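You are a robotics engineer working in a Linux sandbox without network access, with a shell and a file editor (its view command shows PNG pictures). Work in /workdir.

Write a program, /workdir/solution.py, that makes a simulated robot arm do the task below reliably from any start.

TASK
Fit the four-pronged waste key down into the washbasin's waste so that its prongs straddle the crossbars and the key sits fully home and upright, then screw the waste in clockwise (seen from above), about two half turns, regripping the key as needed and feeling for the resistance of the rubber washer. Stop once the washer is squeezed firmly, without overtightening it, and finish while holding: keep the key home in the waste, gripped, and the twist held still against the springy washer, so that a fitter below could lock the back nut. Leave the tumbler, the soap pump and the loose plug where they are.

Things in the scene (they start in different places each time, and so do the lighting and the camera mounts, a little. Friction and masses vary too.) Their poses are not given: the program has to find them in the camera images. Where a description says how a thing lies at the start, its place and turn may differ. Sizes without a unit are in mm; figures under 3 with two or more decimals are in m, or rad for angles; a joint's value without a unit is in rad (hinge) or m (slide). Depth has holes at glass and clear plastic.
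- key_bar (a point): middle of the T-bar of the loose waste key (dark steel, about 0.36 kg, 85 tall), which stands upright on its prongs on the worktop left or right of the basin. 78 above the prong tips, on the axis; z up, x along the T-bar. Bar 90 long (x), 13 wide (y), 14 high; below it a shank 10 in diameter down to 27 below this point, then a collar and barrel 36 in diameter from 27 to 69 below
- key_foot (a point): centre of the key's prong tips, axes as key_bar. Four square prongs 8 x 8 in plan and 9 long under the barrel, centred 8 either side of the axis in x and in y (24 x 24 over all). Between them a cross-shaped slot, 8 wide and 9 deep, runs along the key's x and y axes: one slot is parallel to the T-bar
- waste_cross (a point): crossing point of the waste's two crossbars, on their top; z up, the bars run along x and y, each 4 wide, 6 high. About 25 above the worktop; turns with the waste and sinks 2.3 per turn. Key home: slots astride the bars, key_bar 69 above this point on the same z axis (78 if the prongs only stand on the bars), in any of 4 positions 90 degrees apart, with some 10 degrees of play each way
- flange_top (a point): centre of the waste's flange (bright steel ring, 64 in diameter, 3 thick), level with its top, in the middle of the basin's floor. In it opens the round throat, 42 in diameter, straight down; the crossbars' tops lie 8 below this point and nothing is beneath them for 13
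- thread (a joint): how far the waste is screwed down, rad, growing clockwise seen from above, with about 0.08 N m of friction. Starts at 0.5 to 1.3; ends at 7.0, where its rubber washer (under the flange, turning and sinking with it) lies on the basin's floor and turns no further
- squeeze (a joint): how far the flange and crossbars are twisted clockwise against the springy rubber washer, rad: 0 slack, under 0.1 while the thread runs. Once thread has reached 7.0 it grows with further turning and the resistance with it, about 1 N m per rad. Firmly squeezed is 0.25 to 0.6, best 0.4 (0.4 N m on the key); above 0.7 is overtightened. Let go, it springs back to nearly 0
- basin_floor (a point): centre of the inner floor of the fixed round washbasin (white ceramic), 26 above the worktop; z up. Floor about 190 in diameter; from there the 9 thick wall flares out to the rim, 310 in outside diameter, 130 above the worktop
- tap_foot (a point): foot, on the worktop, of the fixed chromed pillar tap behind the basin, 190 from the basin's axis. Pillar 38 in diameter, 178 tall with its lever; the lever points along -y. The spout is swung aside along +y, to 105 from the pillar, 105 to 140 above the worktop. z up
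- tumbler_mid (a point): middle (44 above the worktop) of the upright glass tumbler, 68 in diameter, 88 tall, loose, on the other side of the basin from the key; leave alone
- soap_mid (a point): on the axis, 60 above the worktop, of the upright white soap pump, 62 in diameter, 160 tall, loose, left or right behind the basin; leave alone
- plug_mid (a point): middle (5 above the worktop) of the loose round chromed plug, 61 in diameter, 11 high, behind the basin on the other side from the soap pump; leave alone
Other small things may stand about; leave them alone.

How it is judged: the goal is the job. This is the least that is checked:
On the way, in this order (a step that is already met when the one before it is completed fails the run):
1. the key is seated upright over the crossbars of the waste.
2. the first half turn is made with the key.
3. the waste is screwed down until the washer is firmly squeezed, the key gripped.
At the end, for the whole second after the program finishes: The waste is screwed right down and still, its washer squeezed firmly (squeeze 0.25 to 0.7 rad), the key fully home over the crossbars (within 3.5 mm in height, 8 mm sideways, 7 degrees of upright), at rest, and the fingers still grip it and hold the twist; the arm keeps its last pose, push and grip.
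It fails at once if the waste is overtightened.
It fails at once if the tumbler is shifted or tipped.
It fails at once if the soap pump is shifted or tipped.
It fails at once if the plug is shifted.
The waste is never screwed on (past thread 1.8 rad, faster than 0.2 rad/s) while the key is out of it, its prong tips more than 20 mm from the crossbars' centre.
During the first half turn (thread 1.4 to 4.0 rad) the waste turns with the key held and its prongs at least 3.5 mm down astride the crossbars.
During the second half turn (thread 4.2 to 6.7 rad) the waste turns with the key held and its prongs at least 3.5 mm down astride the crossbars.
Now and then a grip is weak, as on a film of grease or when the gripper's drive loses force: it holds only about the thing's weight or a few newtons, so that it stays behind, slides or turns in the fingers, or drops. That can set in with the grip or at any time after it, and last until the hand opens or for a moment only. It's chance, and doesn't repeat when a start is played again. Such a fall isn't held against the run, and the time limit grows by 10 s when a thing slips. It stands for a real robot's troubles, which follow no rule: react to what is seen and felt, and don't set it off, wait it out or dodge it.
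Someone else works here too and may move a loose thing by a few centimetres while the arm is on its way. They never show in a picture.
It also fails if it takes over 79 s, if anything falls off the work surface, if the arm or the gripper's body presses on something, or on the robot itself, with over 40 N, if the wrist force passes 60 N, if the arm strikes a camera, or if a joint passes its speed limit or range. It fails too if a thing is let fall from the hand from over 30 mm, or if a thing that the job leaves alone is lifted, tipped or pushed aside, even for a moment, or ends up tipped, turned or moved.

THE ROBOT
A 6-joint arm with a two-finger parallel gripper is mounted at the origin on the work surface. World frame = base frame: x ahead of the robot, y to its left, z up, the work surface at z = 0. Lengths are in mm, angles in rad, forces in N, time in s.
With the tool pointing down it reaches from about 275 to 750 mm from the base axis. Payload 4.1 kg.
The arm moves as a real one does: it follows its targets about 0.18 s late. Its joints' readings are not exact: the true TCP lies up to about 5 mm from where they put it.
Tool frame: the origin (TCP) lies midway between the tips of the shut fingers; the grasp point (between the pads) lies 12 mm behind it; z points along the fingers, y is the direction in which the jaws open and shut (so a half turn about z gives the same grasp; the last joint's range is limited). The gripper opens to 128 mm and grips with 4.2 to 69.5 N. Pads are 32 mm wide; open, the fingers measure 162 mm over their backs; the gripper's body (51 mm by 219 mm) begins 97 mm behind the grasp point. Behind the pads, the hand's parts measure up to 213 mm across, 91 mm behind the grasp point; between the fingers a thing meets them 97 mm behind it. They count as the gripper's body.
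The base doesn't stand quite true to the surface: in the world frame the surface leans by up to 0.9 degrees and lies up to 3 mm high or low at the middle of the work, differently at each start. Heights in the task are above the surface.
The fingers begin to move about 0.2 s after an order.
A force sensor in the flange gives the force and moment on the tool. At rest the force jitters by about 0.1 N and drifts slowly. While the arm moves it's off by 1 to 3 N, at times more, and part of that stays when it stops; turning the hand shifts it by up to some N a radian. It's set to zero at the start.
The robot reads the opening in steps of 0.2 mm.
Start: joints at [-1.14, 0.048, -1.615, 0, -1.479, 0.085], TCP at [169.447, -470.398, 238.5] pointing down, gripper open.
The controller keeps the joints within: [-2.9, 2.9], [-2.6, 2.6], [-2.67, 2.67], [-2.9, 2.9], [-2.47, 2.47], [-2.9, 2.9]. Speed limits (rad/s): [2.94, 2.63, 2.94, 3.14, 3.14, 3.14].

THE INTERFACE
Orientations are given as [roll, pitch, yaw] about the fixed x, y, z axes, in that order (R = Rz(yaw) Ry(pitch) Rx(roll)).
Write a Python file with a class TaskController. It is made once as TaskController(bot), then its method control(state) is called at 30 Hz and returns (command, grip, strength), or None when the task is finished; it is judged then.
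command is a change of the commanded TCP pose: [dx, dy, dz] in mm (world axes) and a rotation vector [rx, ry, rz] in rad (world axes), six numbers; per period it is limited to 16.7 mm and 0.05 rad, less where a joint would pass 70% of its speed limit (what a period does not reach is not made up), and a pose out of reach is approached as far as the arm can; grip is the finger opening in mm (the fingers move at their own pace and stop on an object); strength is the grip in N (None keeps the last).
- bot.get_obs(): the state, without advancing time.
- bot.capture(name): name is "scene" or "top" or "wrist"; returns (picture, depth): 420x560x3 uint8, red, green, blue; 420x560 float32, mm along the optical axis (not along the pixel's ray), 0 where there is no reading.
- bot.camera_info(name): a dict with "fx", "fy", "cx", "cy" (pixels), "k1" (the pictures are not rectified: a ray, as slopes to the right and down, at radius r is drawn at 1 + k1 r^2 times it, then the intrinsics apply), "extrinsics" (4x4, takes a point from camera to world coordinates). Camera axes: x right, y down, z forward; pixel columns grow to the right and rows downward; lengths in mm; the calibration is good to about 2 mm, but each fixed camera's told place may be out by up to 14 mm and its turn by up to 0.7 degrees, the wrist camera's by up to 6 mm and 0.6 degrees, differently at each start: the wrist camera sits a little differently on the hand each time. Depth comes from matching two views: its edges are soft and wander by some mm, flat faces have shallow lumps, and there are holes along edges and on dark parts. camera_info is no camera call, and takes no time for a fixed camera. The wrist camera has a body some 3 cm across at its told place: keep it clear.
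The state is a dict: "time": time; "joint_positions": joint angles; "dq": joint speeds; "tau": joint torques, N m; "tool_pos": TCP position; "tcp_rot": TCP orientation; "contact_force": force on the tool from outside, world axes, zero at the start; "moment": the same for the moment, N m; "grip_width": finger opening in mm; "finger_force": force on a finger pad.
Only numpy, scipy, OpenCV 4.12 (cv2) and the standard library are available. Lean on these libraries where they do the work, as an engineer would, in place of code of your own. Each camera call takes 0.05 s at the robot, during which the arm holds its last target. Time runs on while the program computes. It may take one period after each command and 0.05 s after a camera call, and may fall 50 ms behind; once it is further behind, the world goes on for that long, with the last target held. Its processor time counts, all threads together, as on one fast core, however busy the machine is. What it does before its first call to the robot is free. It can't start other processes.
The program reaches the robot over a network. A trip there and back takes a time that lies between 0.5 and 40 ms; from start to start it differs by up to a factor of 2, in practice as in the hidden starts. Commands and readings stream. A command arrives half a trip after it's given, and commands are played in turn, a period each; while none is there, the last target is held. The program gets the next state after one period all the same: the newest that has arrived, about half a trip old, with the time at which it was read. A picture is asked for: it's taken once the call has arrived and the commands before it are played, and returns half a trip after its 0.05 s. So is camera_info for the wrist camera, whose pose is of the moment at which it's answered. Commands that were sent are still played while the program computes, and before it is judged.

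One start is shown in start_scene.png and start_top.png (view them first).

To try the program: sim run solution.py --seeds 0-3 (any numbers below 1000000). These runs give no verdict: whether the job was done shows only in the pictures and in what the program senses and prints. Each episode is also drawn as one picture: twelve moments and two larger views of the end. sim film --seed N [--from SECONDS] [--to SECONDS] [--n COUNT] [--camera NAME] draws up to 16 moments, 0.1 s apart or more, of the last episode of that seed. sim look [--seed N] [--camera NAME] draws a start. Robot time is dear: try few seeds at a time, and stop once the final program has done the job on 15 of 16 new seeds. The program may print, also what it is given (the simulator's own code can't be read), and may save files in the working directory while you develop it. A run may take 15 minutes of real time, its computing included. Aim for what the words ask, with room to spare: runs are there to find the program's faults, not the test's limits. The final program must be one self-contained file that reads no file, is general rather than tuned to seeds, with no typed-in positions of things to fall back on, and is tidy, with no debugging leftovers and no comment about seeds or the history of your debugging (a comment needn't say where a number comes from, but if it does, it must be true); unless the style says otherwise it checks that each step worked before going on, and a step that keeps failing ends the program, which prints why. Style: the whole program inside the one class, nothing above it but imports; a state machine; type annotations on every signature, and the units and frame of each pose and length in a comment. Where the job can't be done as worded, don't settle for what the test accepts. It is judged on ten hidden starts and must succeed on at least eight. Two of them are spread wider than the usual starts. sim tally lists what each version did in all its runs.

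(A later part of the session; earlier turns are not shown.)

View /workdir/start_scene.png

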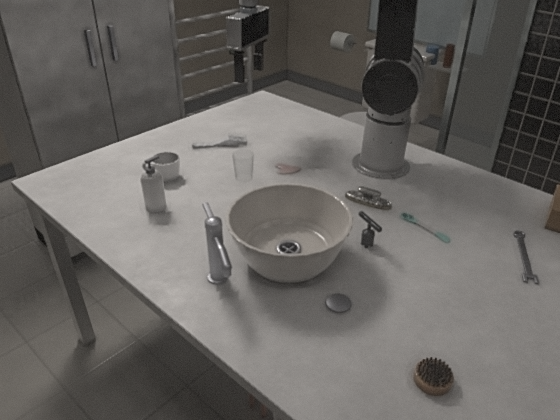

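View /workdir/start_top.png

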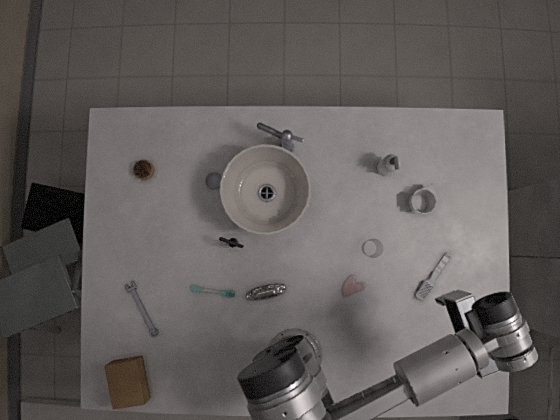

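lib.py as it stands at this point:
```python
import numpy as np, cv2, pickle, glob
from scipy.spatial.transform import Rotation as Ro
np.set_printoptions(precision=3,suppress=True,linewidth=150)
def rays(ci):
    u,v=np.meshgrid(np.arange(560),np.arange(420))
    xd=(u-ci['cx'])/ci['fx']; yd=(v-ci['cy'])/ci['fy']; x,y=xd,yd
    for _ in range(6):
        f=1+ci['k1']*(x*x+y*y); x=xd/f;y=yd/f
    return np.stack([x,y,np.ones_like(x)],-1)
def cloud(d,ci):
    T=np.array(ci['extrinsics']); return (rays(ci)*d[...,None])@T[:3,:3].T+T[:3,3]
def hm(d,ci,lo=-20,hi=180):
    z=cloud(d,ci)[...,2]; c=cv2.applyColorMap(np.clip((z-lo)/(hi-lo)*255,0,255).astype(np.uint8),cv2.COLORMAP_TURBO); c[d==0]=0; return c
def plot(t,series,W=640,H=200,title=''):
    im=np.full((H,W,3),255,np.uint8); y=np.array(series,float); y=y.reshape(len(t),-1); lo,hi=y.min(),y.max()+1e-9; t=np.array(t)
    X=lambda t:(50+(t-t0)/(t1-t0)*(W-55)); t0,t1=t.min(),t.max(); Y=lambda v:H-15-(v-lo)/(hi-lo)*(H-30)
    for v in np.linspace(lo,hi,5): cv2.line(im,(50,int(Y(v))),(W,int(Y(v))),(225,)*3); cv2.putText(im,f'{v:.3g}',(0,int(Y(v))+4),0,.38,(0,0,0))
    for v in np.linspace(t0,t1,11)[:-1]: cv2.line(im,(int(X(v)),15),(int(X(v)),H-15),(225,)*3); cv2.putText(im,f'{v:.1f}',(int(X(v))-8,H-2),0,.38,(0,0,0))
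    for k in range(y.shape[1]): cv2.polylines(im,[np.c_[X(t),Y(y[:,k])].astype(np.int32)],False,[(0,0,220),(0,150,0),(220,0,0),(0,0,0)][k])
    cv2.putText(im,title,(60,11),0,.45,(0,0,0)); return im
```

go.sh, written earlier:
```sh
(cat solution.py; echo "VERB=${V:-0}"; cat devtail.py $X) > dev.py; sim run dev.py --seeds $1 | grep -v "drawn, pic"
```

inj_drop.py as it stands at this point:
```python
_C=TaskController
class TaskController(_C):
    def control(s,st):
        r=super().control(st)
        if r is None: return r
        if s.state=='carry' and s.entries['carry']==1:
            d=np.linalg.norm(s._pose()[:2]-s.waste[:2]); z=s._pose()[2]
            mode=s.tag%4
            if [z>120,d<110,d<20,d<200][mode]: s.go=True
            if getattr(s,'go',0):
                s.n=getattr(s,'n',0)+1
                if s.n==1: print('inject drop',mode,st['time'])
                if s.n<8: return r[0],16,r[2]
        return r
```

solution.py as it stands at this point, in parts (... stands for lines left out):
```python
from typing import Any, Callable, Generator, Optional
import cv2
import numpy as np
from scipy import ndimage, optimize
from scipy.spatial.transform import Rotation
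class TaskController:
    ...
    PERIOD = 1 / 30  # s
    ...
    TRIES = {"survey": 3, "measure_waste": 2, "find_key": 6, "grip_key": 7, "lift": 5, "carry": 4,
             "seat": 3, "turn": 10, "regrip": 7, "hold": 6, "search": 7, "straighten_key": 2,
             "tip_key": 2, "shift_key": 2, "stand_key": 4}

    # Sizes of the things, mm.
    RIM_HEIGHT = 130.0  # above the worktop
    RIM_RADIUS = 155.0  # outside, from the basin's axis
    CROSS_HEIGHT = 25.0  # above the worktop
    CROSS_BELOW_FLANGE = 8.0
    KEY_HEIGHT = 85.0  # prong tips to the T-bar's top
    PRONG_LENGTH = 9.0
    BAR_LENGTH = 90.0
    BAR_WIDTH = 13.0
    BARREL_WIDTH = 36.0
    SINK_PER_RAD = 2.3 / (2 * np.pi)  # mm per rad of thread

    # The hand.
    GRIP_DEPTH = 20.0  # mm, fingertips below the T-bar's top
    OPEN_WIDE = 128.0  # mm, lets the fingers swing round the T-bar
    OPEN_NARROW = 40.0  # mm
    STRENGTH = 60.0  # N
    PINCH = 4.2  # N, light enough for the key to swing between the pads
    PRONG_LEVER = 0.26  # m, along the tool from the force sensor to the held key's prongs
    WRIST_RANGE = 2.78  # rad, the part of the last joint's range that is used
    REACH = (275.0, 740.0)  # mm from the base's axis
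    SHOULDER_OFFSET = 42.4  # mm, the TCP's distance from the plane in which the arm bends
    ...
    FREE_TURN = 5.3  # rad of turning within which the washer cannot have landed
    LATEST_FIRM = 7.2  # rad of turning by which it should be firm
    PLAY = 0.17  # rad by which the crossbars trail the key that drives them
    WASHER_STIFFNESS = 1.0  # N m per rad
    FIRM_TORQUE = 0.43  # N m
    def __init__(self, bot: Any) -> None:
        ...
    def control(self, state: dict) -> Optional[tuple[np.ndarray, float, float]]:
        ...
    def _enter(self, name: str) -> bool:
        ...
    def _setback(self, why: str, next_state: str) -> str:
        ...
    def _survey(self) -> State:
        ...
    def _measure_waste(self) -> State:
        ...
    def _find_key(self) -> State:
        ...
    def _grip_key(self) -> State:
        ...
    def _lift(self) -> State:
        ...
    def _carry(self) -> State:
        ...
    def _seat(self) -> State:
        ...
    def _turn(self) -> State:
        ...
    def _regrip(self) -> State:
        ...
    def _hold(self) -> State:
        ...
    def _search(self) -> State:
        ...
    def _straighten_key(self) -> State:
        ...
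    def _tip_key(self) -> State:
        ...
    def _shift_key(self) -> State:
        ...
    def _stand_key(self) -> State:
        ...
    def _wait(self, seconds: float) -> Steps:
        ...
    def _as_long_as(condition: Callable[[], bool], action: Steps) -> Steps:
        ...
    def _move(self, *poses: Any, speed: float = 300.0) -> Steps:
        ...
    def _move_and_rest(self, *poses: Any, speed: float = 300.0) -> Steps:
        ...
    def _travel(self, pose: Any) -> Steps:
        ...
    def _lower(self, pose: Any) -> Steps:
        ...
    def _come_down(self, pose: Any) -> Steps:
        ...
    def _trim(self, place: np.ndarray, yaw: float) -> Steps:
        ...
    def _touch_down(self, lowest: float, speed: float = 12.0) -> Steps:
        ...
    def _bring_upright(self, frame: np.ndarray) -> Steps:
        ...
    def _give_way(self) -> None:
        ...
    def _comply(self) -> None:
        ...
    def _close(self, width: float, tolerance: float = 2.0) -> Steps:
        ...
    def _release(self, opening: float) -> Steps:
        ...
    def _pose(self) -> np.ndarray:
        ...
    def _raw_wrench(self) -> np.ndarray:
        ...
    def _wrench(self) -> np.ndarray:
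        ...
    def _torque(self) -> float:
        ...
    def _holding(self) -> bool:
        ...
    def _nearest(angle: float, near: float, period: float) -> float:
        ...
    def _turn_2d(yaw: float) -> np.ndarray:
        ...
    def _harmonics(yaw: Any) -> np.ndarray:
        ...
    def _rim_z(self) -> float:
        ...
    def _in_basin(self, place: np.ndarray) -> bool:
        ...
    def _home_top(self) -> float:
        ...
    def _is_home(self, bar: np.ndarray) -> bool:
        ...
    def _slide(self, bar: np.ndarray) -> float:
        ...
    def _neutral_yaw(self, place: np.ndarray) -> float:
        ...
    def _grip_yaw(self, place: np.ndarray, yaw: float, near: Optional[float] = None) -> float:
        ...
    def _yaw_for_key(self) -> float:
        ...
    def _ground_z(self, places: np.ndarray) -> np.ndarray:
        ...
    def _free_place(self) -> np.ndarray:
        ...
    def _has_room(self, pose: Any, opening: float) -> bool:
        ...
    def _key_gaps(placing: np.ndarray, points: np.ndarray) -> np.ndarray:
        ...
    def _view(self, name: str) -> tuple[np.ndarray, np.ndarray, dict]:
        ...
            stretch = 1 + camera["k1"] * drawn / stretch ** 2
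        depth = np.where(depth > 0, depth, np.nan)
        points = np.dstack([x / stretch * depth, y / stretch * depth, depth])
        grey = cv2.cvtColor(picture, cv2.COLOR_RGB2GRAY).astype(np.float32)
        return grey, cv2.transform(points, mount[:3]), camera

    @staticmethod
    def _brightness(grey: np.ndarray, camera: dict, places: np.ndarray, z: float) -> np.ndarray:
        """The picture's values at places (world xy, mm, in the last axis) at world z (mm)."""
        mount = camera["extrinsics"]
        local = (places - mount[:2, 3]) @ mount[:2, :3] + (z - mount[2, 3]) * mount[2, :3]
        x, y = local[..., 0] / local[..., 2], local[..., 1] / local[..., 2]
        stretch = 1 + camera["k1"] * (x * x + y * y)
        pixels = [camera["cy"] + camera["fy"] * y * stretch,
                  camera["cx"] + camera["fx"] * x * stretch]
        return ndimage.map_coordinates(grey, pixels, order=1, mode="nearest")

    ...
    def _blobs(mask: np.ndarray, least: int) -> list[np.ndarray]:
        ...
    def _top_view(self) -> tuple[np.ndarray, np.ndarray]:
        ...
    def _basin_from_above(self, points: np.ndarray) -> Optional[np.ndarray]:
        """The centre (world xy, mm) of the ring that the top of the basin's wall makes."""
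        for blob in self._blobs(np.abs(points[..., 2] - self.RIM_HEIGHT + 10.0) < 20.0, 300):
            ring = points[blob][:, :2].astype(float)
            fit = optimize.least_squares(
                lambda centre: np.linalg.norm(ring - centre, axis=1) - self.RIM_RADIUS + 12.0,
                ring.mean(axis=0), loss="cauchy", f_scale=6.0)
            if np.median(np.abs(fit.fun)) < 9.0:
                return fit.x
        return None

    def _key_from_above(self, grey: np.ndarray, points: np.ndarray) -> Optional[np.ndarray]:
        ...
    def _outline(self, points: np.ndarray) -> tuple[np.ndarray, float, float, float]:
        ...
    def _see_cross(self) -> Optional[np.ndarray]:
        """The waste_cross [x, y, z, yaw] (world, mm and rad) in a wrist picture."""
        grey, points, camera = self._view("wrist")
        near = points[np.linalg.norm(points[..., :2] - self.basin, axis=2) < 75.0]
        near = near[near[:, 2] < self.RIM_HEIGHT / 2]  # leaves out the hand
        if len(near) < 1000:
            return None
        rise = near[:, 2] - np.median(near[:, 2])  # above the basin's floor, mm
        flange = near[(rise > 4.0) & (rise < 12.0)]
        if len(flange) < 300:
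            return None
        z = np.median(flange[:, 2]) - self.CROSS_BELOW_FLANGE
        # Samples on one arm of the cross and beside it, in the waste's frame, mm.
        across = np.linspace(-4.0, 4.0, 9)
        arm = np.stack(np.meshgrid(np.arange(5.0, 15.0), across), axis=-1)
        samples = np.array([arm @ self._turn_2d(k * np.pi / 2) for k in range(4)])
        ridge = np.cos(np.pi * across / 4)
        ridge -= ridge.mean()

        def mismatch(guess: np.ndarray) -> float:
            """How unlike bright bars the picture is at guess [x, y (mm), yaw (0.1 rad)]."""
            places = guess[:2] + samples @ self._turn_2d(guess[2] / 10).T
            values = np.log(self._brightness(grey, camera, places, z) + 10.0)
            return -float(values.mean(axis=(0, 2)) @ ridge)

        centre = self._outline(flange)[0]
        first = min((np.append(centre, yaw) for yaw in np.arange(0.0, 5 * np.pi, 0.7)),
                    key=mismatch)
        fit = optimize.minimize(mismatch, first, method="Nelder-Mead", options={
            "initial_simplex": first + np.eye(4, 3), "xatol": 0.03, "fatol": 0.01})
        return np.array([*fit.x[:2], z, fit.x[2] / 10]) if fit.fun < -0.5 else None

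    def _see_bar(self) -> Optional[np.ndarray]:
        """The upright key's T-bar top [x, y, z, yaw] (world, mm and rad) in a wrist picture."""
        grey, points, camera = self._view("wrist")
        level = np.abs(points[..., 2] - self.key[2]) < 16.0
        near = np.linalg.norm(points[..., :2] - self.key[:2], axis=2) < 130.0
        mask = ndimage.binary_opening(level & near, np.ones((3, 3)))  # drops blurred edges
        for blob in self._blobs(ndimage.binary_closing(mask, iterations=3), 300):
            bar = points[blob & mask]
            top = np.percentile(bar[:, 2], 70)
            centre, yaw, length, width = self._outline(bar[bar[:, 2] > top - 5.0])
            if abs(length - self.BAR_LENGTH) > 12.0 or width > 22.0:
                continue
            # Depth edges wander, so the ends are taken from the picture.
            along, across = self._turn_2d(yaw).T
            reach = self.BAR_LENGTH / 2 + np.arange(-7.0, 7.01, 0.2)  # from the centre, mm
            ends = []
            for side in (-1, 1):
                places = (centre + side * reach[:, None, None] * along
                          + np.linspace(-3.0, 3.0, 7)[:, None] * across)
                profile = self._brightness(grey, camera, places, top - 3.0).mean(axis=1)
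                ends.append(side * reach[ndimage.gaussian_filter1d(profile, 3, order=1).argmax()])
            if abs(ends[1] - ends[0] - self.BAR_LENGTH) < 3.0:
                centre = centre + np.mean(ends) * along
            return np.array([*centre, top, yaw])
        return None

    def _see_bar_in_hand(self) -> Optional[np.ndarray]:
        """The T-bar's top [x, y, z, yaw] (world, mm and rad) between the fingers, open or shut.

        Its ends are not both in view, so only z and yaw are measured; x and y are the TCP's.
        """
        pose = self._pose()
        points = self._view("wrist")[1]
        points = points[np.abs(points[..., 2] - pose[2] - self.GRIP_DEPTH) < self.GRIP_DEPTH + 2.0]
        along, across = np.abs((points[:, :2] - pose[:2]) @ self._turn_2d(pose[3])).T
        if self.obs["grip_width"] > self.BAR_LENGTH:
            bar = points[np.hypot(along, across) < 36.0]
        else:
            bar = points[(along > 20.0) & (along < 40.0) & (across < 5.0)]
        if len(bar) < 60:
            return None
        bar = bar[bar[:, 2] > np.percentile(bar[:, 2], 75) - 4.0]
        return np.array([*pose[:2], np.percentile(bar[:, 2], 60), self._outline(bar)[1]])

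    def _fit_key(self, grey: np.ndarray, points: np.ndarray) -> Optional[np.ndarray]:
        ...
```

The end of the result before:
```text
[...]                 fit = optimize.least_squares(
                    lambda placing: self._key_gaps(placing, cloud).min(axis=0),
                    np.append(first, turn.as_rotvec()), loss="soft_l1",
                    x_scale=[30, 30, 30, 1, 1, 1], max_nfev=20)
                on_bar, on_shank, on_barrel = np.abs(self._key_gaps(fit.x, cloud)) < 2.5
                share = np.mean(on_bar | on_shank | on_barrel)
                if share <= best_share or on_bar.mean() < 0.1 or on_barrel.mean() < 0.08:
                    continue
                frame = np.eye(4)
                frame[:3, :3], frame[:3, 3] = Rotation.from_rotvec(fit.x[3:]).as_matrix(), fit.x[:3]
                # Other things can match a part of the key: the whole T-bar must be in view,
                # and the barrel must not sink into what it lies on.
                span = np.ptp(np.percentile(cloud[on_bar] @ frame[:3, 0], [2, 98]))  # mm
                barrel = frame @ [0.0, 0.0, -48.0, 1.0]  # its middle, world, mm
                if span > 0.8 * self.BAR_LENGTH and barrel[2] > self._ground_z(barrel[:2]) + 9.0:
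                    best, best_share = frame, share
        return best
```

```bash
cd /workdir; sed -e 's/mode=s.tag%4/mode=2/; s/d<20,/d<{440770:24,371014:16}.get(s.tag,28),/' inj_drop.py > inj_d2.py; X=inj_d2.py sh go.sh 6,7,9
```

```text
seed 6: ran (76.88 s, 0.72 s of it while the program computed)
  peaks (forces smoothed over 0.04 s; joint_speed as a share of its limit): {'wrist_N': 15.29, 'joint_speed': 0.57}
  printed:
    inject drop 2 19.475
    20.0 s, carry: the key dropped from the fingers
    whole 21.4 (array([ 62.29, -55.49,  11.1 ]), array([-0.41, -0.91,  0.06]), array([ 0.88, -0.42, -0.21]))
    21.4 s, stand_key: the fallen key lies too close to something
    whole 32.0 (array([-5.66,  1.65, 15.53]), array([ 0.44,  0.9 , -0.01]), array([ 0.89, -0.44, -0.07]))
    whole 40.1 (array([-54.4 ,  24.16,  92.3 ]), array([0.45, 0.89, 0.  ]), array([ 0.04, -0.03,  1.  ]))
    whole 44.4 (array([-59.43,  28.98,  80.22]), array([ 0.45,  0.9 , -0.01]), array([-0.01,  0.02,  1.  ]))
    seat dz 0.53 [0.36 0.09] cam [ 0.04 -1.86] waste [561.96  72.75  31.03] w 12.81
    Done: key home and turned by 7.0 rad, holding 0.43 N m against the washer.
    tag 440770 measure_waste@0.0 find_key@10.3 grip_key@13.0 lift@16.7 [sl -0.2 h -2.9 y -0.01] carry@17.4 search@20.0 stand_key@21.4 shift_key@21.4 search@30.4 stand_key@32.0 search@43.0 find_key@44.4 grip_key@47.4 lift@51.1 [sl -0.2 h 22.3 y 0.00] carry@51.8 [sl -0.1 h 37.6 y -0.00] seat@55.5 [sl 0.1 h 0.6 y 0.00] turn@58.1 regrip@62.8 [sl -0.5 h 0.7 y 0.05] turn@68.6 hold@74.7 [sl 0.3 h 1.0 y -0.00] done@75.5 turned 6.99 endoff [0.14 0.68 0.69] [ 0.13 -0.62  5.13 -0.05 -0.12  0.43]
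seed 7: ran (44.51 s, 0.1 s of it while the program computed)
  peaks (forces smoothed over 0.04 s; joint_speed as a share of its limit): {'wrist_N': 6.42, 'joint_speed': 0.53}
  printed:
    inject drop 2 18.7
    19.2 s, carry: the key dropped from the fingers
    whole 20.7 (array([ 1.16, -2.92, 69.05]), array([-0.68,  0.74, -0.  ]), array([0.04, 0.04, 1.  ]))
    Done: key home and turned by 7.0 rad, holding 0.41 N m against the washer.
    tag 371014 measure_waste@0.0 find_key@10.0 grip_key@12.4 lift@16.1 [sl -0.1 h -7.5 y -0.01] carry@16.9 search@19.2 find_key@20.7 grip_key@22.2 turn@25.9 regrip@30.4 [sl 0.2 h 0.6 y 0.04] turn@36.2 hold@42.4 [sl 0.7 h 0.8 y -0.01] done@43.2 turned 6.97 endoff [-0.33 -0.02  0.14] [-0.32 -0.73  4.93 -0.01  0.01  0.41]
seed 9: ran (26.9 s, 0.39 s of it while the program computed)
  peaks (forces smoothed over 0.04 s; joint_speed as a share of its limit): {'wrist_N': 6.41, 'joint_speed': 0.6}; upsets: ['key was moved 22 mm at 11.9 s']
  printed:
    inject drop 2 20.0667
    20.6 s, carry: the key dropped from the fingers
    whole 22.0 None
    whole 23.0 None
    whole 25.3 None
    25.3 s, search: the key is nowhere to be seen
    Giving up in 'search': the key is nowhere to be seen.
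    tag 421793 measure_waste@0.0 find_key@9.9 grip_key@13.0 lift@16.8 [sl -0.1 h -6.3 y -0.01] carry@17.5 search@20.6 failed@25.3 turned 0.00 endoff [-10.25 381.19 139.59] [-0.31 -0.44  0.04  0.   -0.01 -0.01]
3 run
```

```bash
cd /workdir; cp d/r_421793.pkl keep/miss2.pkl; python3 -c "
from lib import *
from solution import *
o=pickle.load(open('keep/miss2.pkl','rb')); v=o['V'][-2]; c=TaskController(None); c.waste=o['waste']; g=v[3];P=v[4]
h=P[...,2]-c._ground_z(P[...,:2]); m=np.median(g[abs(h)<6]); print(m, np.percentile(g[(h>5)&(h<100)&(np.linalg.norm(P[...,:2]-c.waste[:2],axis=2)<110)],[10,50,90]))
cv2.imwrite('m.png',np.hstack([g,np.uint8(g<.62*m)*255,np.uint8((h>5)&(h<100))*255]))"
```

View /workdir/m.png

```text
137.0 [ 57.  70. 128.]
```

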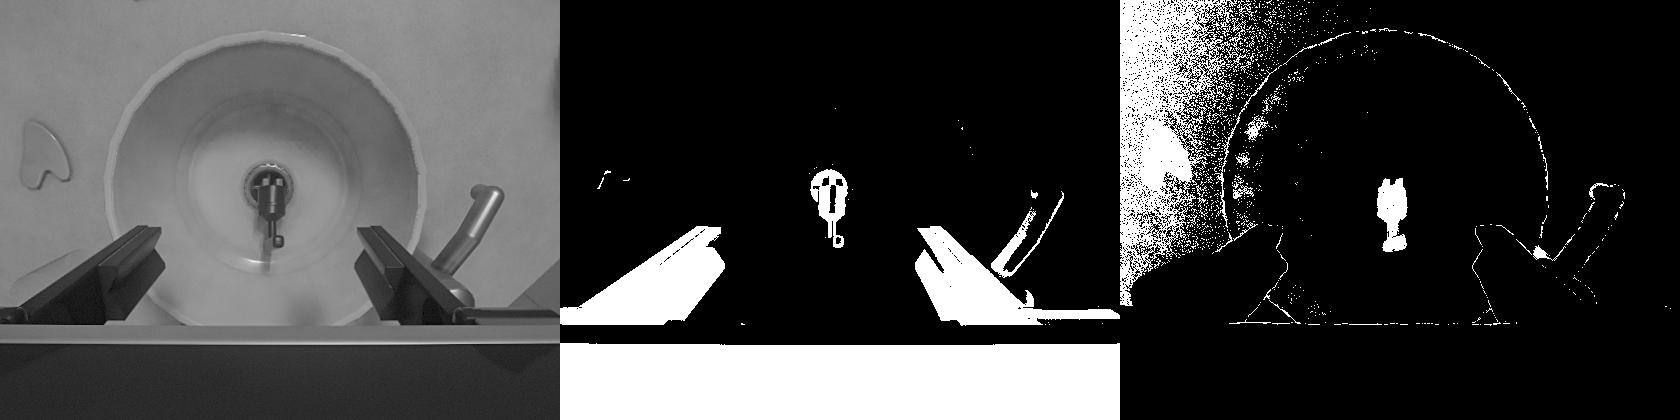

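```bash
cd /workdir; sim run solution.py --seeds 100-107
```

```text
seed 100: ran (41.04 s)
  peaks (forces smoothed over 0.04 s; joint_speed as a share of its limit): {'wrist_N': 18.21, 'joint_speed': 0.55}
  printed:
    Done: key home and turned by 6.3 rad, holding 0.42 N m against the washer.
seed 101: ran (42.05 s)
  peaks (forces smoothed over 0.04 s; joint_speed as a share of its limit): {'wrist_N': 15.83, 'joint_speed': 0.51}
  printed:
    Done: key home and turned by 6.8 rad, holding 0.41 N m against the washer.
seed 102: ran (45.0 s)
  peaks (forces smoothed over 0.04 s; joint_speed as a share of its limit): {'wrist_N': 15.93, 'joint_speed': 0.58}; upsets: ['key was moved 26 mm at 1.1 s']
  printed:
    Done: key home and turned by 7.0 rad, holding 0.43 N m against the washer.
seed 103: ran (15.32 s)
  peaks (forces smoothed over 0.04 s; joint_speed as a share of its limit): {'wrist_N': 1.31, 'joint_speed': 0.55}
  printed:
    6.7 s, measure_waste: the crossbars are not to be seen
    13.9 s, measure_waste: the crossbars are not to be seen
    Giving up in 'measure_waste': the crossbars are not to be seen.
seed 104: ran (49.29 s)
  peaks (forces smoothed over 0.04 s; joint_speed as a share of its limit): {'wrist_N': 17.27, 'joint_speed': 0.5}
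  printed:
    19.1 s, lift: the key slides in the fingers
    Done: key home and turned by 6.9 rad, holding 0.42 N m against the washer.
seed 105: ran (7.41 s)
  peaks (forces smoothed over 0.04 s; joint_speed as a share of its limit): {'wrist_N': 2.07, 'joint_speed': 0.46}
  printed:
    4.0 s, measure_waste: the crossbars are not to be seen
    6.0 s, measure_waste: the crossbars are not to be seen
    Giving up in 'measure_waste': the crossbars are not to be seen.
seed 106: ran (42.43 s)
  peaks (forces smoothed over 0.04 s; joint_speed as a share of its limit): {'wrist_N': 16.87, 'joint_speed': 0.6}
  printed:
    Done: key home and turned by 6.9 rad, holding 0.42 N m against the washer.
seed 107: ran (42.84 s)
  peaks (forces smoothed over 0.04 s; joint_speed as a share of its limit): {'wrist_N': 18.23, 'joint_speed': 0.62}
  printed:
    Done: key home and turned by 6.3 rad, holding 0.41 N m against the washer.
seed 100 drawn, picture: /workdir/pics/film_56_100.png
seed 101 drawn, picture: /workdir/pics/film_56_101.png
seed 102 drawn, picture: /workdir/pics/film_56_102.png
seed 103 drawn, picture: /workdir/pics/film_56_103.png
seed 104 drawn, picture: /workdir/pics/film_56_104.png
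seed 105 drawn, picture: /workdir/pics/film_56_105.png
seed 106 drawn, picture: /workdir/pics/film_56_106.png
seed 107 drawn, picture: /workdir/pics/film_56_107.png
8 run
```

```bash
cd /workdir; cat > inj_stop.py <<'E'
_C=TaskController
class TaskController(_C):
    def _find_key(s):
        yield
        return 'failed'
E
V=1 X=inj_stop.py sh go.sh 103,105; python3 -c "
from lib import *
import os,shutil
rows=[]
for f in sorted(glob.glob('d/r_*'),key=os.path.getmtime)[-2:]:
    o=pickle.load(open(f,'rb')); r=[]
    for v in o['V'][1:3]:
        P=v[4]; n=P[np.linalg.norm(P[...,:2]-o['basin'],axis=2)<75]; n=n[n[:,2]<65]; q=n[:,2]-np.median(n[:,2]); print(f,o['basin'],np.median(n[:,2]),np.histogram(q,np.arange(-4,13))[0])
        c=cv2.applyColorMap(np.clip((np.nan_to_num(P[...,2])-np.median(n[:,2])+8)*14,0,255).astype(np.uint8),cv2.COLORMAP_TURBO)
        r+=[cv2.cvtColor(v[3],8)[90:330,140:390],c[90:330,140:390]]
    rows.append(np.hstack(r))
cv2.imwrite('m.png',cv2.resize(np.vstack(rows),None,fx=1.8,fy=1.8))"
```

View /workdir/m.png

```text
seed 103: ran (15.32 s)
  peaks (forces smoothed over 0.04 s; joint_speed as a share of its limit): {'wrist_N': 1.31, 'joint_speed': 0.55}
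  printed:
    cross [502.77 -37.39  21.83   1.32]
    cross None
    6.7 s, measure_waste: the crossbars are not to be seen
    cross [502.8  -37.38  21.87   1.32]
    cross None
    13.9 s, measure_waste: the crossbars are not to be seen
    Giving up in 'measure_waste': the crossbars are not to be seen.
    tag 398724 measure_waste@0.0 measure_waste@6.7 measure_waste@13.9 turned 0.00 endoff [508.32 -13.95  39.03] [-1.89  2.93  0.    0.11  0.07 -0.  ]
seed 105: ran (7.41 s)
  peaks (forces smoothed over 0.04 s; joint_speed as a share of its limit): {'wrist_N': 2.07, 'joint_speed': 0.46}
  printed:
    cross None
    4.0 s, measure_waste: the crossbars are not to be seen
    cross None
    6.0 s, measure_waste: the crossbars are not to be seen
    Giving up in 'measure_waste': the crossbars are not to be seen.
    tag 410721 measure_waste@0.0 measure_waste@4.0 measure_waste@6.0 turned 0.00 endoff [574.31 111.22  40.08] [ 3.54 -3.11  0.08  0.07  0.08  0.2 ]
2 run
d/r_410721.pkl [573.834 111.144] 28.613918 [  60  194 2121 7242 5684 1694  519  376  396  591  972  591   97    7    0    0]
d/r_410721.pkl [573.834 111.144] 28.63815 [  63  211 2188 7166 5689 1674  545  378  371  588  968  570   99    3    0    0]
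d/r_398724.pkl [508.324 -13.868] 23.737028 [  56  153 1582 7391 6851 1258  199  183  252  668  791  279   11    0    0    0]
d/r_398724.pkl [508.324 -13.868] 23.785448 [  66  160 1725 7475 6357 1349  476  364  346  606  785  303   18    0    0    0]
```

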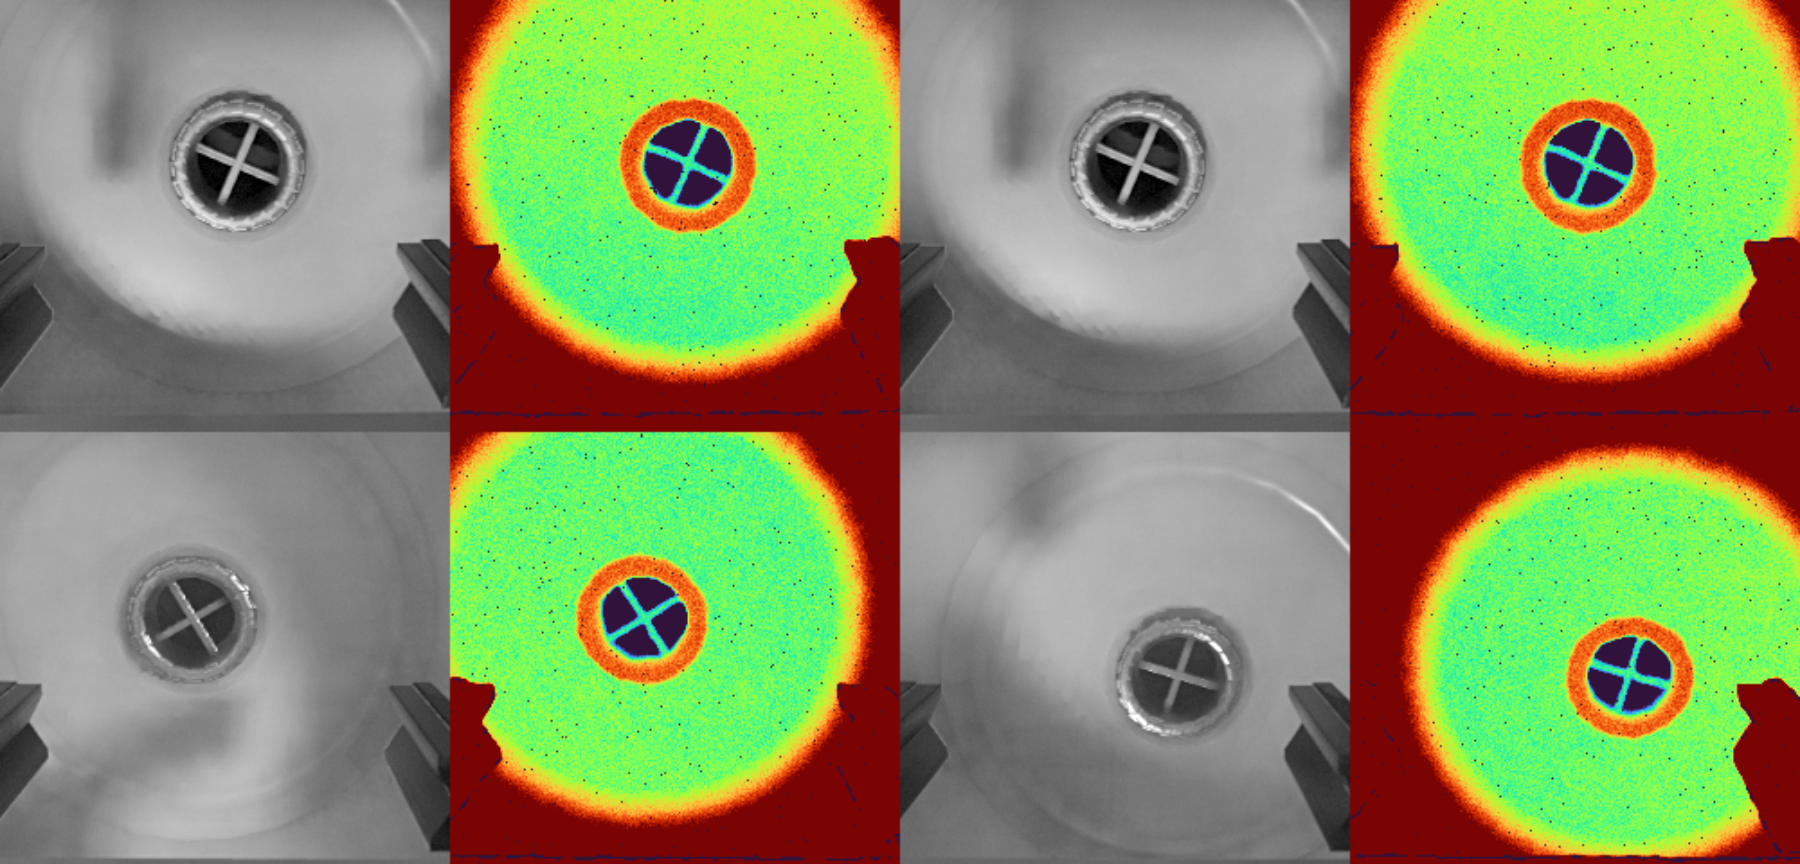

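```bash
cd /workdir; python3 - <<'E'
s=open('solution.py').read()
def rep(a,b):
    global s
    assert a in s,a
    s=s.replace(a,b)
a=s.index("        rise = near[:, 2]"); b=s.index("        # Samples on one arm")
s=s[:a]+'''        rise = points[..., 2] - np.median(near[:, 2])  # above the basin's floor, mm
        for blob in self._blobs((rise > 4.0) & (rise < 12.0), 400):
            centre, _, length, width = self._outline(points[blob])
            if max(abs(length - self.FLANGE_WIDTH), abs(width - self.FLANGE_WIDTH)) < 10.0:
                break
        else:
            return None
        z = np.median(points[blob][:, 2]) - self.CROSS_BELOW_FLANGE  # world, mm
        # The bars are both brighter and higher than the throat beside them.
        relief = np.clip(np.nan_to_num(points[..., 2] - z, nan=-12.0), -12.0, 0.0)  # mm
        cue = np.log(grey + 10.0) + 0.025 * relief
'''+s[b:]
rep("np.log(self._brightness(grey, camera, places, z) + 10.0)","self._sample(cue, camera, places, z)")
rep("self._brightness(","self._sample(")
rep("def _brightness(grey:","def _sample(picture:")
rep("map_coordinates(grey,","map_coordinates(picture,")
rep("How unlike bright bars the picture is at guess [x, y (mm),","How unlike the crossbars the view is at guess [x, y (world, mm),")
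rep('''        centre = self._outline(flange)[0]
        first = min((np.append(centre, yaw) for yaw in np.arange(0.0, 5 * np.pi, 0.7)),
                    key=mismatch)
''','''        first = min((np.array([centre[0] + dx, centre[1] + dy, yaw])
                     for dx in (-2.0, 0.0, 2.0) for dy in (-2.0, 0.0, 2.0)
                     for yaw in np.arange(0.0, 5 * np.pi, 1.0)), key=mismatch)
''')
rep("    CROSS_BELOW_FLANGE = 8.0\n","    CROSS_BELOW_FLANGE = 8.0\n    FLANGE_WIDTH = 64.0\n")
open('solution.py','w').write(s)
E
cat > t3.py <<'E'
from lib import *
exec(open('solution.py').read().replace("        return np.array([*fit.x[:2], z,","        self.i=(fit.fun,length,width,np.linalg.norm(centre-fit.x[:2]),blob.sum())\n        return np.array([*fit.x[:2], z,").replace("            if np.median(np.abs(fit.fun))","            self.b=np.median(np.abs(fit.fun))\n            if np.median(np.abs(fit.fun))").replace("        if len(bar) < 60:","        self.n=len(bar)\n        if len(bar) < 60:"))
for f in sorted(glob.glob('d/r_*')):
    o=pickle.load(open(f,'rb')); c=TaskController(None); I=[];sp=[];S=[];Y=[]
    def use(v): c._view=lambda n:(v[3].astype(np.float32),v[4].copy(),v[5])
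    use(o['V'][0]); c._basin_from_above(c._top_view()[1])
    for v in [v for v in o['V'] if v[2]=='measure_waste'][:3]:
        use(v); R=[]
        for d in ([0,0],[25,0],[-25,0],[0,25],[0,-25]):
            c.basin=o['basin']+d; R.append(c._see_cross()); I.append(c.i)
        sp.append(np.ptp(np.array(R)[:,:3],axis=0).max()); S.append(R[0][:2]); Y.append(v[6][3])
    A=np.vstack([np.hstack([np.eye(2),c._turn_2d(y)]) for y in Y]); x=np.linalg.lstsq(A,np.ravel(S),rcond=None)[0]
    N=[]
    for v in o['V']:
        if v[2] in('lift','seat','hold','carry'): use(v); c._pose=lambda:v[6]; c.obs={'grip_width':13}; c._see_bar_in_hand(); N.append(c.n)
    print(f[4:10],'ring %.1f spread %.2f res %.2f'%(c.b,max(sp),abs(A@x-np.ravel(S)).max()),(x[:2]-o['waste'][:2]).round(1),(x[:2]-o['basin']).round(),np.min(I,0).round(1),np.max(I,0).round(1),N and min(N))
E
python3 t3.py
```

```text
371014 ring 4.0 spread 0.09 res 0.06 [-0.  -0.1] [-2.  1.] [  -7.3   61.2   61.3    0.2 1919. ] [  -5.7   62.1   62.1    0.7 2081. ] 839
384634 ring 4.1 spread 0.10 res 0.04 [0.1 0.1] [14. -3.] [  -7.1   61.3   60.8    0.2 1804. ] [  -6.2   62.2   62.6    0.6 1998. ] 846
391422 ring 4.0 spread 0.09 res 0.07 [0.  0.2] [ -2. -14.] [  -7.7   60.9   60.5    0.1 1894. ] [  -6.1   62.2   61.     0.8 2123. ] 829
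394561 ring 3.8 spread 0.15 res 0.08 [ 0. -0.] [-1.  9.] [  -7.7   60.9   60.     0.  1714. ] [  -5.7   62.    61.1    0.5 1976. ] 890
398724 ring 3.8 spread 0.05 res 0.03 [503.9 -41.1] [ -4. -27.] [  -3.3   60.6   60.3    0.1 1742. ] [  -3.1   62.1   61.7    0.6 2009. ] []
401203 ring 3.8 spread 0.07 res 0.10 [ 0.1 -0.1] [-14.  -6.] [  -6.6   60.4   60.4    0.  1700. ] [  -6.    61.3   61.     0.5 1955. ] 836
401328 ring 3.8 spread 0.06 res 0.07 [ 0.1 -0.1] [-2. -2.] [  -6.4   61.5   60.6    0.2 1839. ] [  -6.1   62.5   61.2    0.6 1982. ] 766
402901 ring 3.9 spread 0.14 res 0.05 [0. 0.] [ 7. -5.] [  -4.4   60.    60.     0.2 1737. ] [  -4.    61.7   61.     0.9 2027. ] 790
410721 ring 3.8 spread 0.03 res 0.00 [1539.8 6236.5] [ 966. 6125.] [  -6.5   61.4   60.8    0.5 2174. ] [  -6.5   62.1   61.7    0.7 2249. ] []
421793 ring 4.0 spread 0.11 res 0.07 [ 0. -0.] [-17.  -9.] [  -3.2   60.8   60.6    0.1 1790. ] [  -2.5   62.5   61.8    0.7 2050. ] 880
430676 ring 3.9 spread 0.10 res 0.13 [0.  0.1] [-4.  4.] [  -6.8   60.4   60.3    0.3 1739. ] [  -6.1   61.2   60.9    0.8 1980. ] 818
440770 ring 4.0 spread 0.11 res 0.01 [ 0.1 -0. ] [0. 2.] [  -6.6   60.2   59.9    0.1 1893. ] [  -6.1   61.6   61.3    0.5 2145. ] 719
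443990 ring 4.0 spread 0.16 res 0.05 [-2.5 -2.1] [-2. -6.] [  -6.9   60.2   59.3    0.4 1652. ] [  -5.9   61.3   60.4    0.7 1890. ] 838
```

```bash
cd /workdir; awk 'length>100{print FILENAME": "FNR}' solution.py; sim run solution.py --seeds 103,105 | grep -v drawn; sim run solution.py --seeds 200-207
```

```text
seed 103: ran (43.29 s, 0.05 s of it while the program computed)
  peaks (forces smoothed over 0.04 s; joint_speed as a share of its limit): {'wrist_N': 17.81, 'joint_speed': 0.55}; upsets: ['key was moved 18 mm at 11.4 s']
  printed:
    Done: key home and turned by 7.1 rad, holding 0.42 N m against the washer.
seed 105: ran (52.67 s, 0.05 s of it while the program computed)
  peaks (forces smoothed over 0.04 s; joint_speed as a share of its limit): {'wrist_N': 14.49, 'joint_speed': 0.46}; upsets: ['key was moved 29 mm at 14.9 s']
  printed:
    46.2 s, turn: the key slips in the fingers
    Done: key home and turned by 6.5 rad, holding 0.42 N m against the washer.
2 run
seed 200: ran (43.83 s)
  peaks (forces smoothed over 0.04 s; joint_speed as a share of its limit): {'wrist_N': 15.09, 'joint_speed': 0.61}
  printed:
    Done: key home and turned by 6.9 rad, holding 0.42 N m against the washer.
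seed 201: ran (51.71 s)
  peaks (forces smoothed over 0.04 s; joint_speed as a share of its limit): {'wrist_N': 18.35, 'joint_speed': 0.52}
  printed:
    20.2 s, lift: the key slides in the fingers
    Done: key home and turned by 7.0 rad, holding 0.42 N m against the washer.
seed 202: ran (44.18 s)
  peaks (forces smoothed over 0.04 s; joint_speed as a share of its limit): {'wrist_N': 17.94, 'joint_speed': 0.49}
  printed:
    Done: key home and turned by 6.5 rad, holding 0.41 N m against the washer.
seed 203: ran (43.88 s)
  peaks (forces smoothed over 0.04 s; joint_speed as a share of its limit): {'wrist_N': 15.23, 'joint_speed': 0.53}; upsets: ['key was moved 23 mm at 11.9 s']
  printed:
    Done: key home and turned by 6.9 rad, holding 0.42 N m against the washer.
seed 204: ran (42.7 s)
  peaks (forces smoothed over 0.04 s; joint_speed as a share of its limit): {'wrist_N': 18.83, 'joint_speed': 0.6}
  printed:
    Done: key home and turned by 6.6 rad, holding 0.41 N m against the washer.
seed 205: ran (42.58 s)
  peaks (forces smoothed over 0.04 s; joint_speed as a share of its limit): {'wrist_N': 16.12, 'joint_speed': 0.57}; upsets: ['key was moved 21 mm at 11.4 s']
  printed:
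    Done: key home and turned by 6.8 rad, holding 0.43 N m against the washer.
seed 206: ran (46.32 s)
  peaks (forces smoothed over 0.04 s; joint_speed as a share of its limit): {'wrist_N': 13.17, 'joint_speed': 0.48}; upsets: ['key was moved 22 mm at 13.6 s']
  printed:
    Done: key home and turned by 6.6 rad, holding 0.42 N m against the washer.
seed 207: ran (44.75 s)
  peaks (forces smoothed over 0.04 s; joint_speed as a share of its limit): {'wrist_N': 17.54, 'joint_speed': 0.56}; upsets: ['key was moved 16 mm at 11.7 s']
  printed:
    Done: key home and turned by 7.0 rad, holding 0.43 N m against the washer.
seed 200 drawn, picture: /workdir/pics/film_68_200.png
seed 201 drawn, picture: /workdir/pics/film_68_201.png
seed 202 drawn, picture: /workdir/pics/film_68_202.png
seed 203 drawn, picture: /workdir/pics/film_68_203.png
seed 204 drawn, picture: /workdir/pics/film_68_204.png
seed 205 drawn, picture: /workdir/pics/film_68_205.png
seed 206 drawn, picture: /workdir/pics/film_68_206.png
seed 207 drawn, picture: /workdir/pics/film_68_207.png
8 run
```

```bash
cd /workdir; sim run solution.py --seeds 208-215 | grep -v drawn; python3 -c "
from lib import *
ims=[cv2.resize(cv2.imread(glob.glob(f'pics/film_*_{s}.png')[0])[675:],None,fx=.5,fy=.5,interpolation=cv2.INTER_AREA) for s in range(200,216)]
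ims+=[ims[0]*0]*2
cv2.imwrite('m.png',np.vstack([np.hstack(ims[i:i+3]) for i in range(0,18,3)]))"; sim tally | tail -30
```

View /workdir/m.png

```text
seed 208: ran (46.07 s)
  peaks (forces smoothed over 0.04 s; joint_speed as a share of its limit): {'wrist_N': 16.49, 'joint_speed': 0.51}
  printed:
    Done: key home and turned by 6.3 rad, holding 0.42 N m against the washer.
seed 209: ran (41.84 s)
  peaks (forces smoothed over 0.04 s; joint_speed as a share of its limit): {'wrist_N': 17.69, 'joint_speed': 0.54}
  printed:
    Done: key home and turned by 6.7 rad, holding 0.42 N m against the washer.
seed 210: ran (46.7 s)
  peaks (forces smoothed over 0.04 s; joint_speed as a share of its limit): {'wrist_N': 16.12, 'joint_speed': 0.49}; upsets: ['key was moved 23 mm at 13.0 s']
  printed:
    Done: key home and turned by 6.7 rad, holding 0.41 N m against the washer.
seed 211: ran (46.26 s)
  peaks (forces smoothed over 0.04 s; joint_speed as a share of its limit): {'wrist_N': 15.46, 'joint_speed': 0.51}; upsets: ['key was moved 22 mm at 11.9 s']
  printed:
    35.9 s, turn: the key slips in the fingers
    Done: key home and turned by 6.8 rad, holding 0.42 N m against the washer.
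seed 212: ran (47.15 s)
  peaks (forces smoothed over 0.04 s; joint_speed as a share of its limit): {'wrist_N': 12.9, 'joint_speed': 0.5}
  printed:
    Done: key home and turned by 6.8 rad, holding 0.42 N m against the washer.
seed 213: ran (46.14 s)
  peaks (forces smoothed over 0.04 s; joint_speed as a share of its limit): {'wrist_N': 9.59, 'joint_speed': 0.53}
  printed:
    36.9 s, regrip: the fingers did not close firmly on the T-bar
    Done: key home and turned by 6.4 rad, holding 0.43 N m against the washer.
seed 214: ran (41.2 s)
  peaks (forces smoothed over 0.04 s; joint_speed as a share of its limit): {'wrist_N': 20.5, 'joint_speed': 0.59}; upsets: ['key was moved 24 mm at 2.6 s']
  printed:
    Done: key home and turned by 6.4 rad, holding 0.42 N m against the washer.
seed 215: ran (51.65 s)
  peaks (forces smoothed over 0.04 s; joint_speed as a share of its limit): {'wrist_N': 14.4, 'joint_speed': 0.51}; upsets: ['key was moved 25 mm at 2.9 s']
  printed:
    Done: key home and turned by 7.0 rad, holding 0.42 N m against the washer.
8 run
versions 1-4: 14 runs
version 5, dev.py: 8 runs, on seeds 5-12; peak wrist force 19 N, highest fall 0 mm, largest shift of a thing to be left alone 0 mm
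version 6, dev.py: 5 runs, on seeds 2-6; peak wrist force 14 N, highest fall 96 mm, largest shift of a thing to be left alone 0 mm
version 7, dev.py: 2 runs, on seeds 3-4; peak wrist force 61 N, highest fall 82 mm, largest shift of a thing to be left alone 0 mm
version 8, dev.py: 3 runs, on seeds 2-4; peak wrist force 29 N, highest fall 94 mm, largest shift of a thing to be left alone 0 mm
version 9, dev.py: 5 runs, on seeds 2-6; peak wrist force 38 N, highest fall 117 mm, largest shift of a thing to be left alone 70 mm
version 10, dev.py: 3 runs, on seeds 7-8,10; peak wrist force 18 N, highest fall 0 mm, largest shift of a thing to be left alone 0 mm
version 11, dev.py: 2 runs, on seeds 2,6; peak wrist force 17 N, highest fall 92 mm, largest shift of a thing to be left alone 0 mm
version 12, dev.py: 3 runs, on seeds 7,11-12; peak wrist force 56 N, highest fall 6 mm, largest shift of a thing to be left alone 0 mm
version 13, dev.py: 3 runs, on seeds 6-7,9; peak wrist force 15 N, highest fall 109 mm, largest shift of a thing to be left alone 0 mm
version 14, solution.py: 8 runs, on seeds 100-107; peak wrist force 18 N, highest fall 0 mm, largest shift of a thing to be left alone 0 mm
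version 15, dev.py: 2 runs, on seeds 103,105; peak wrist force 2 N, highest fall 0 mm, largest shift of a thing to be left alone 0 mm
version 16, solution.py as it stands: 18 runs, on seeds 103,105,200-215; peak wrist force 20 N, highest fall 0 mm, largest shift of a thing to be left alone 0 mm
```

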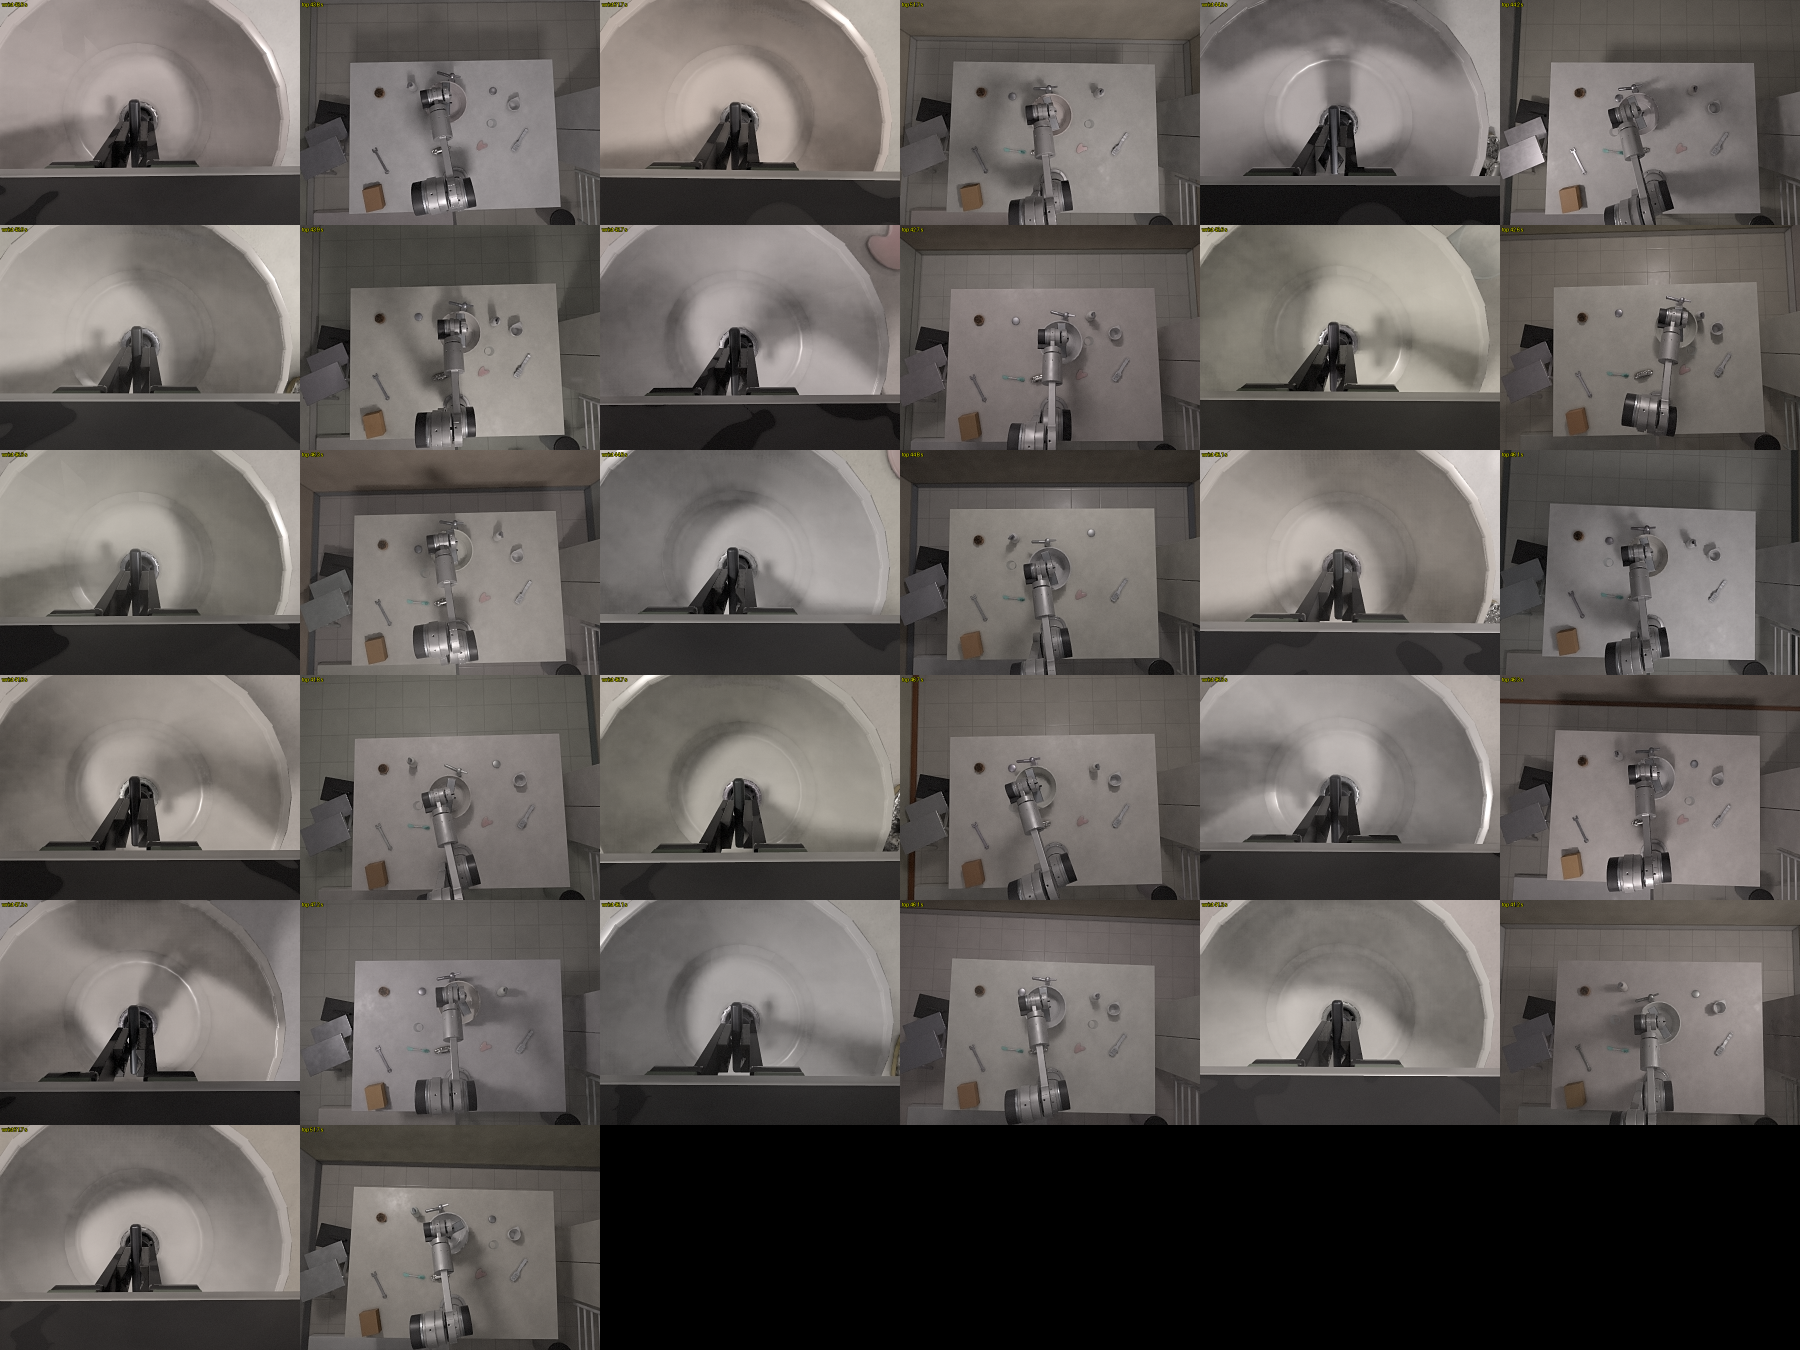

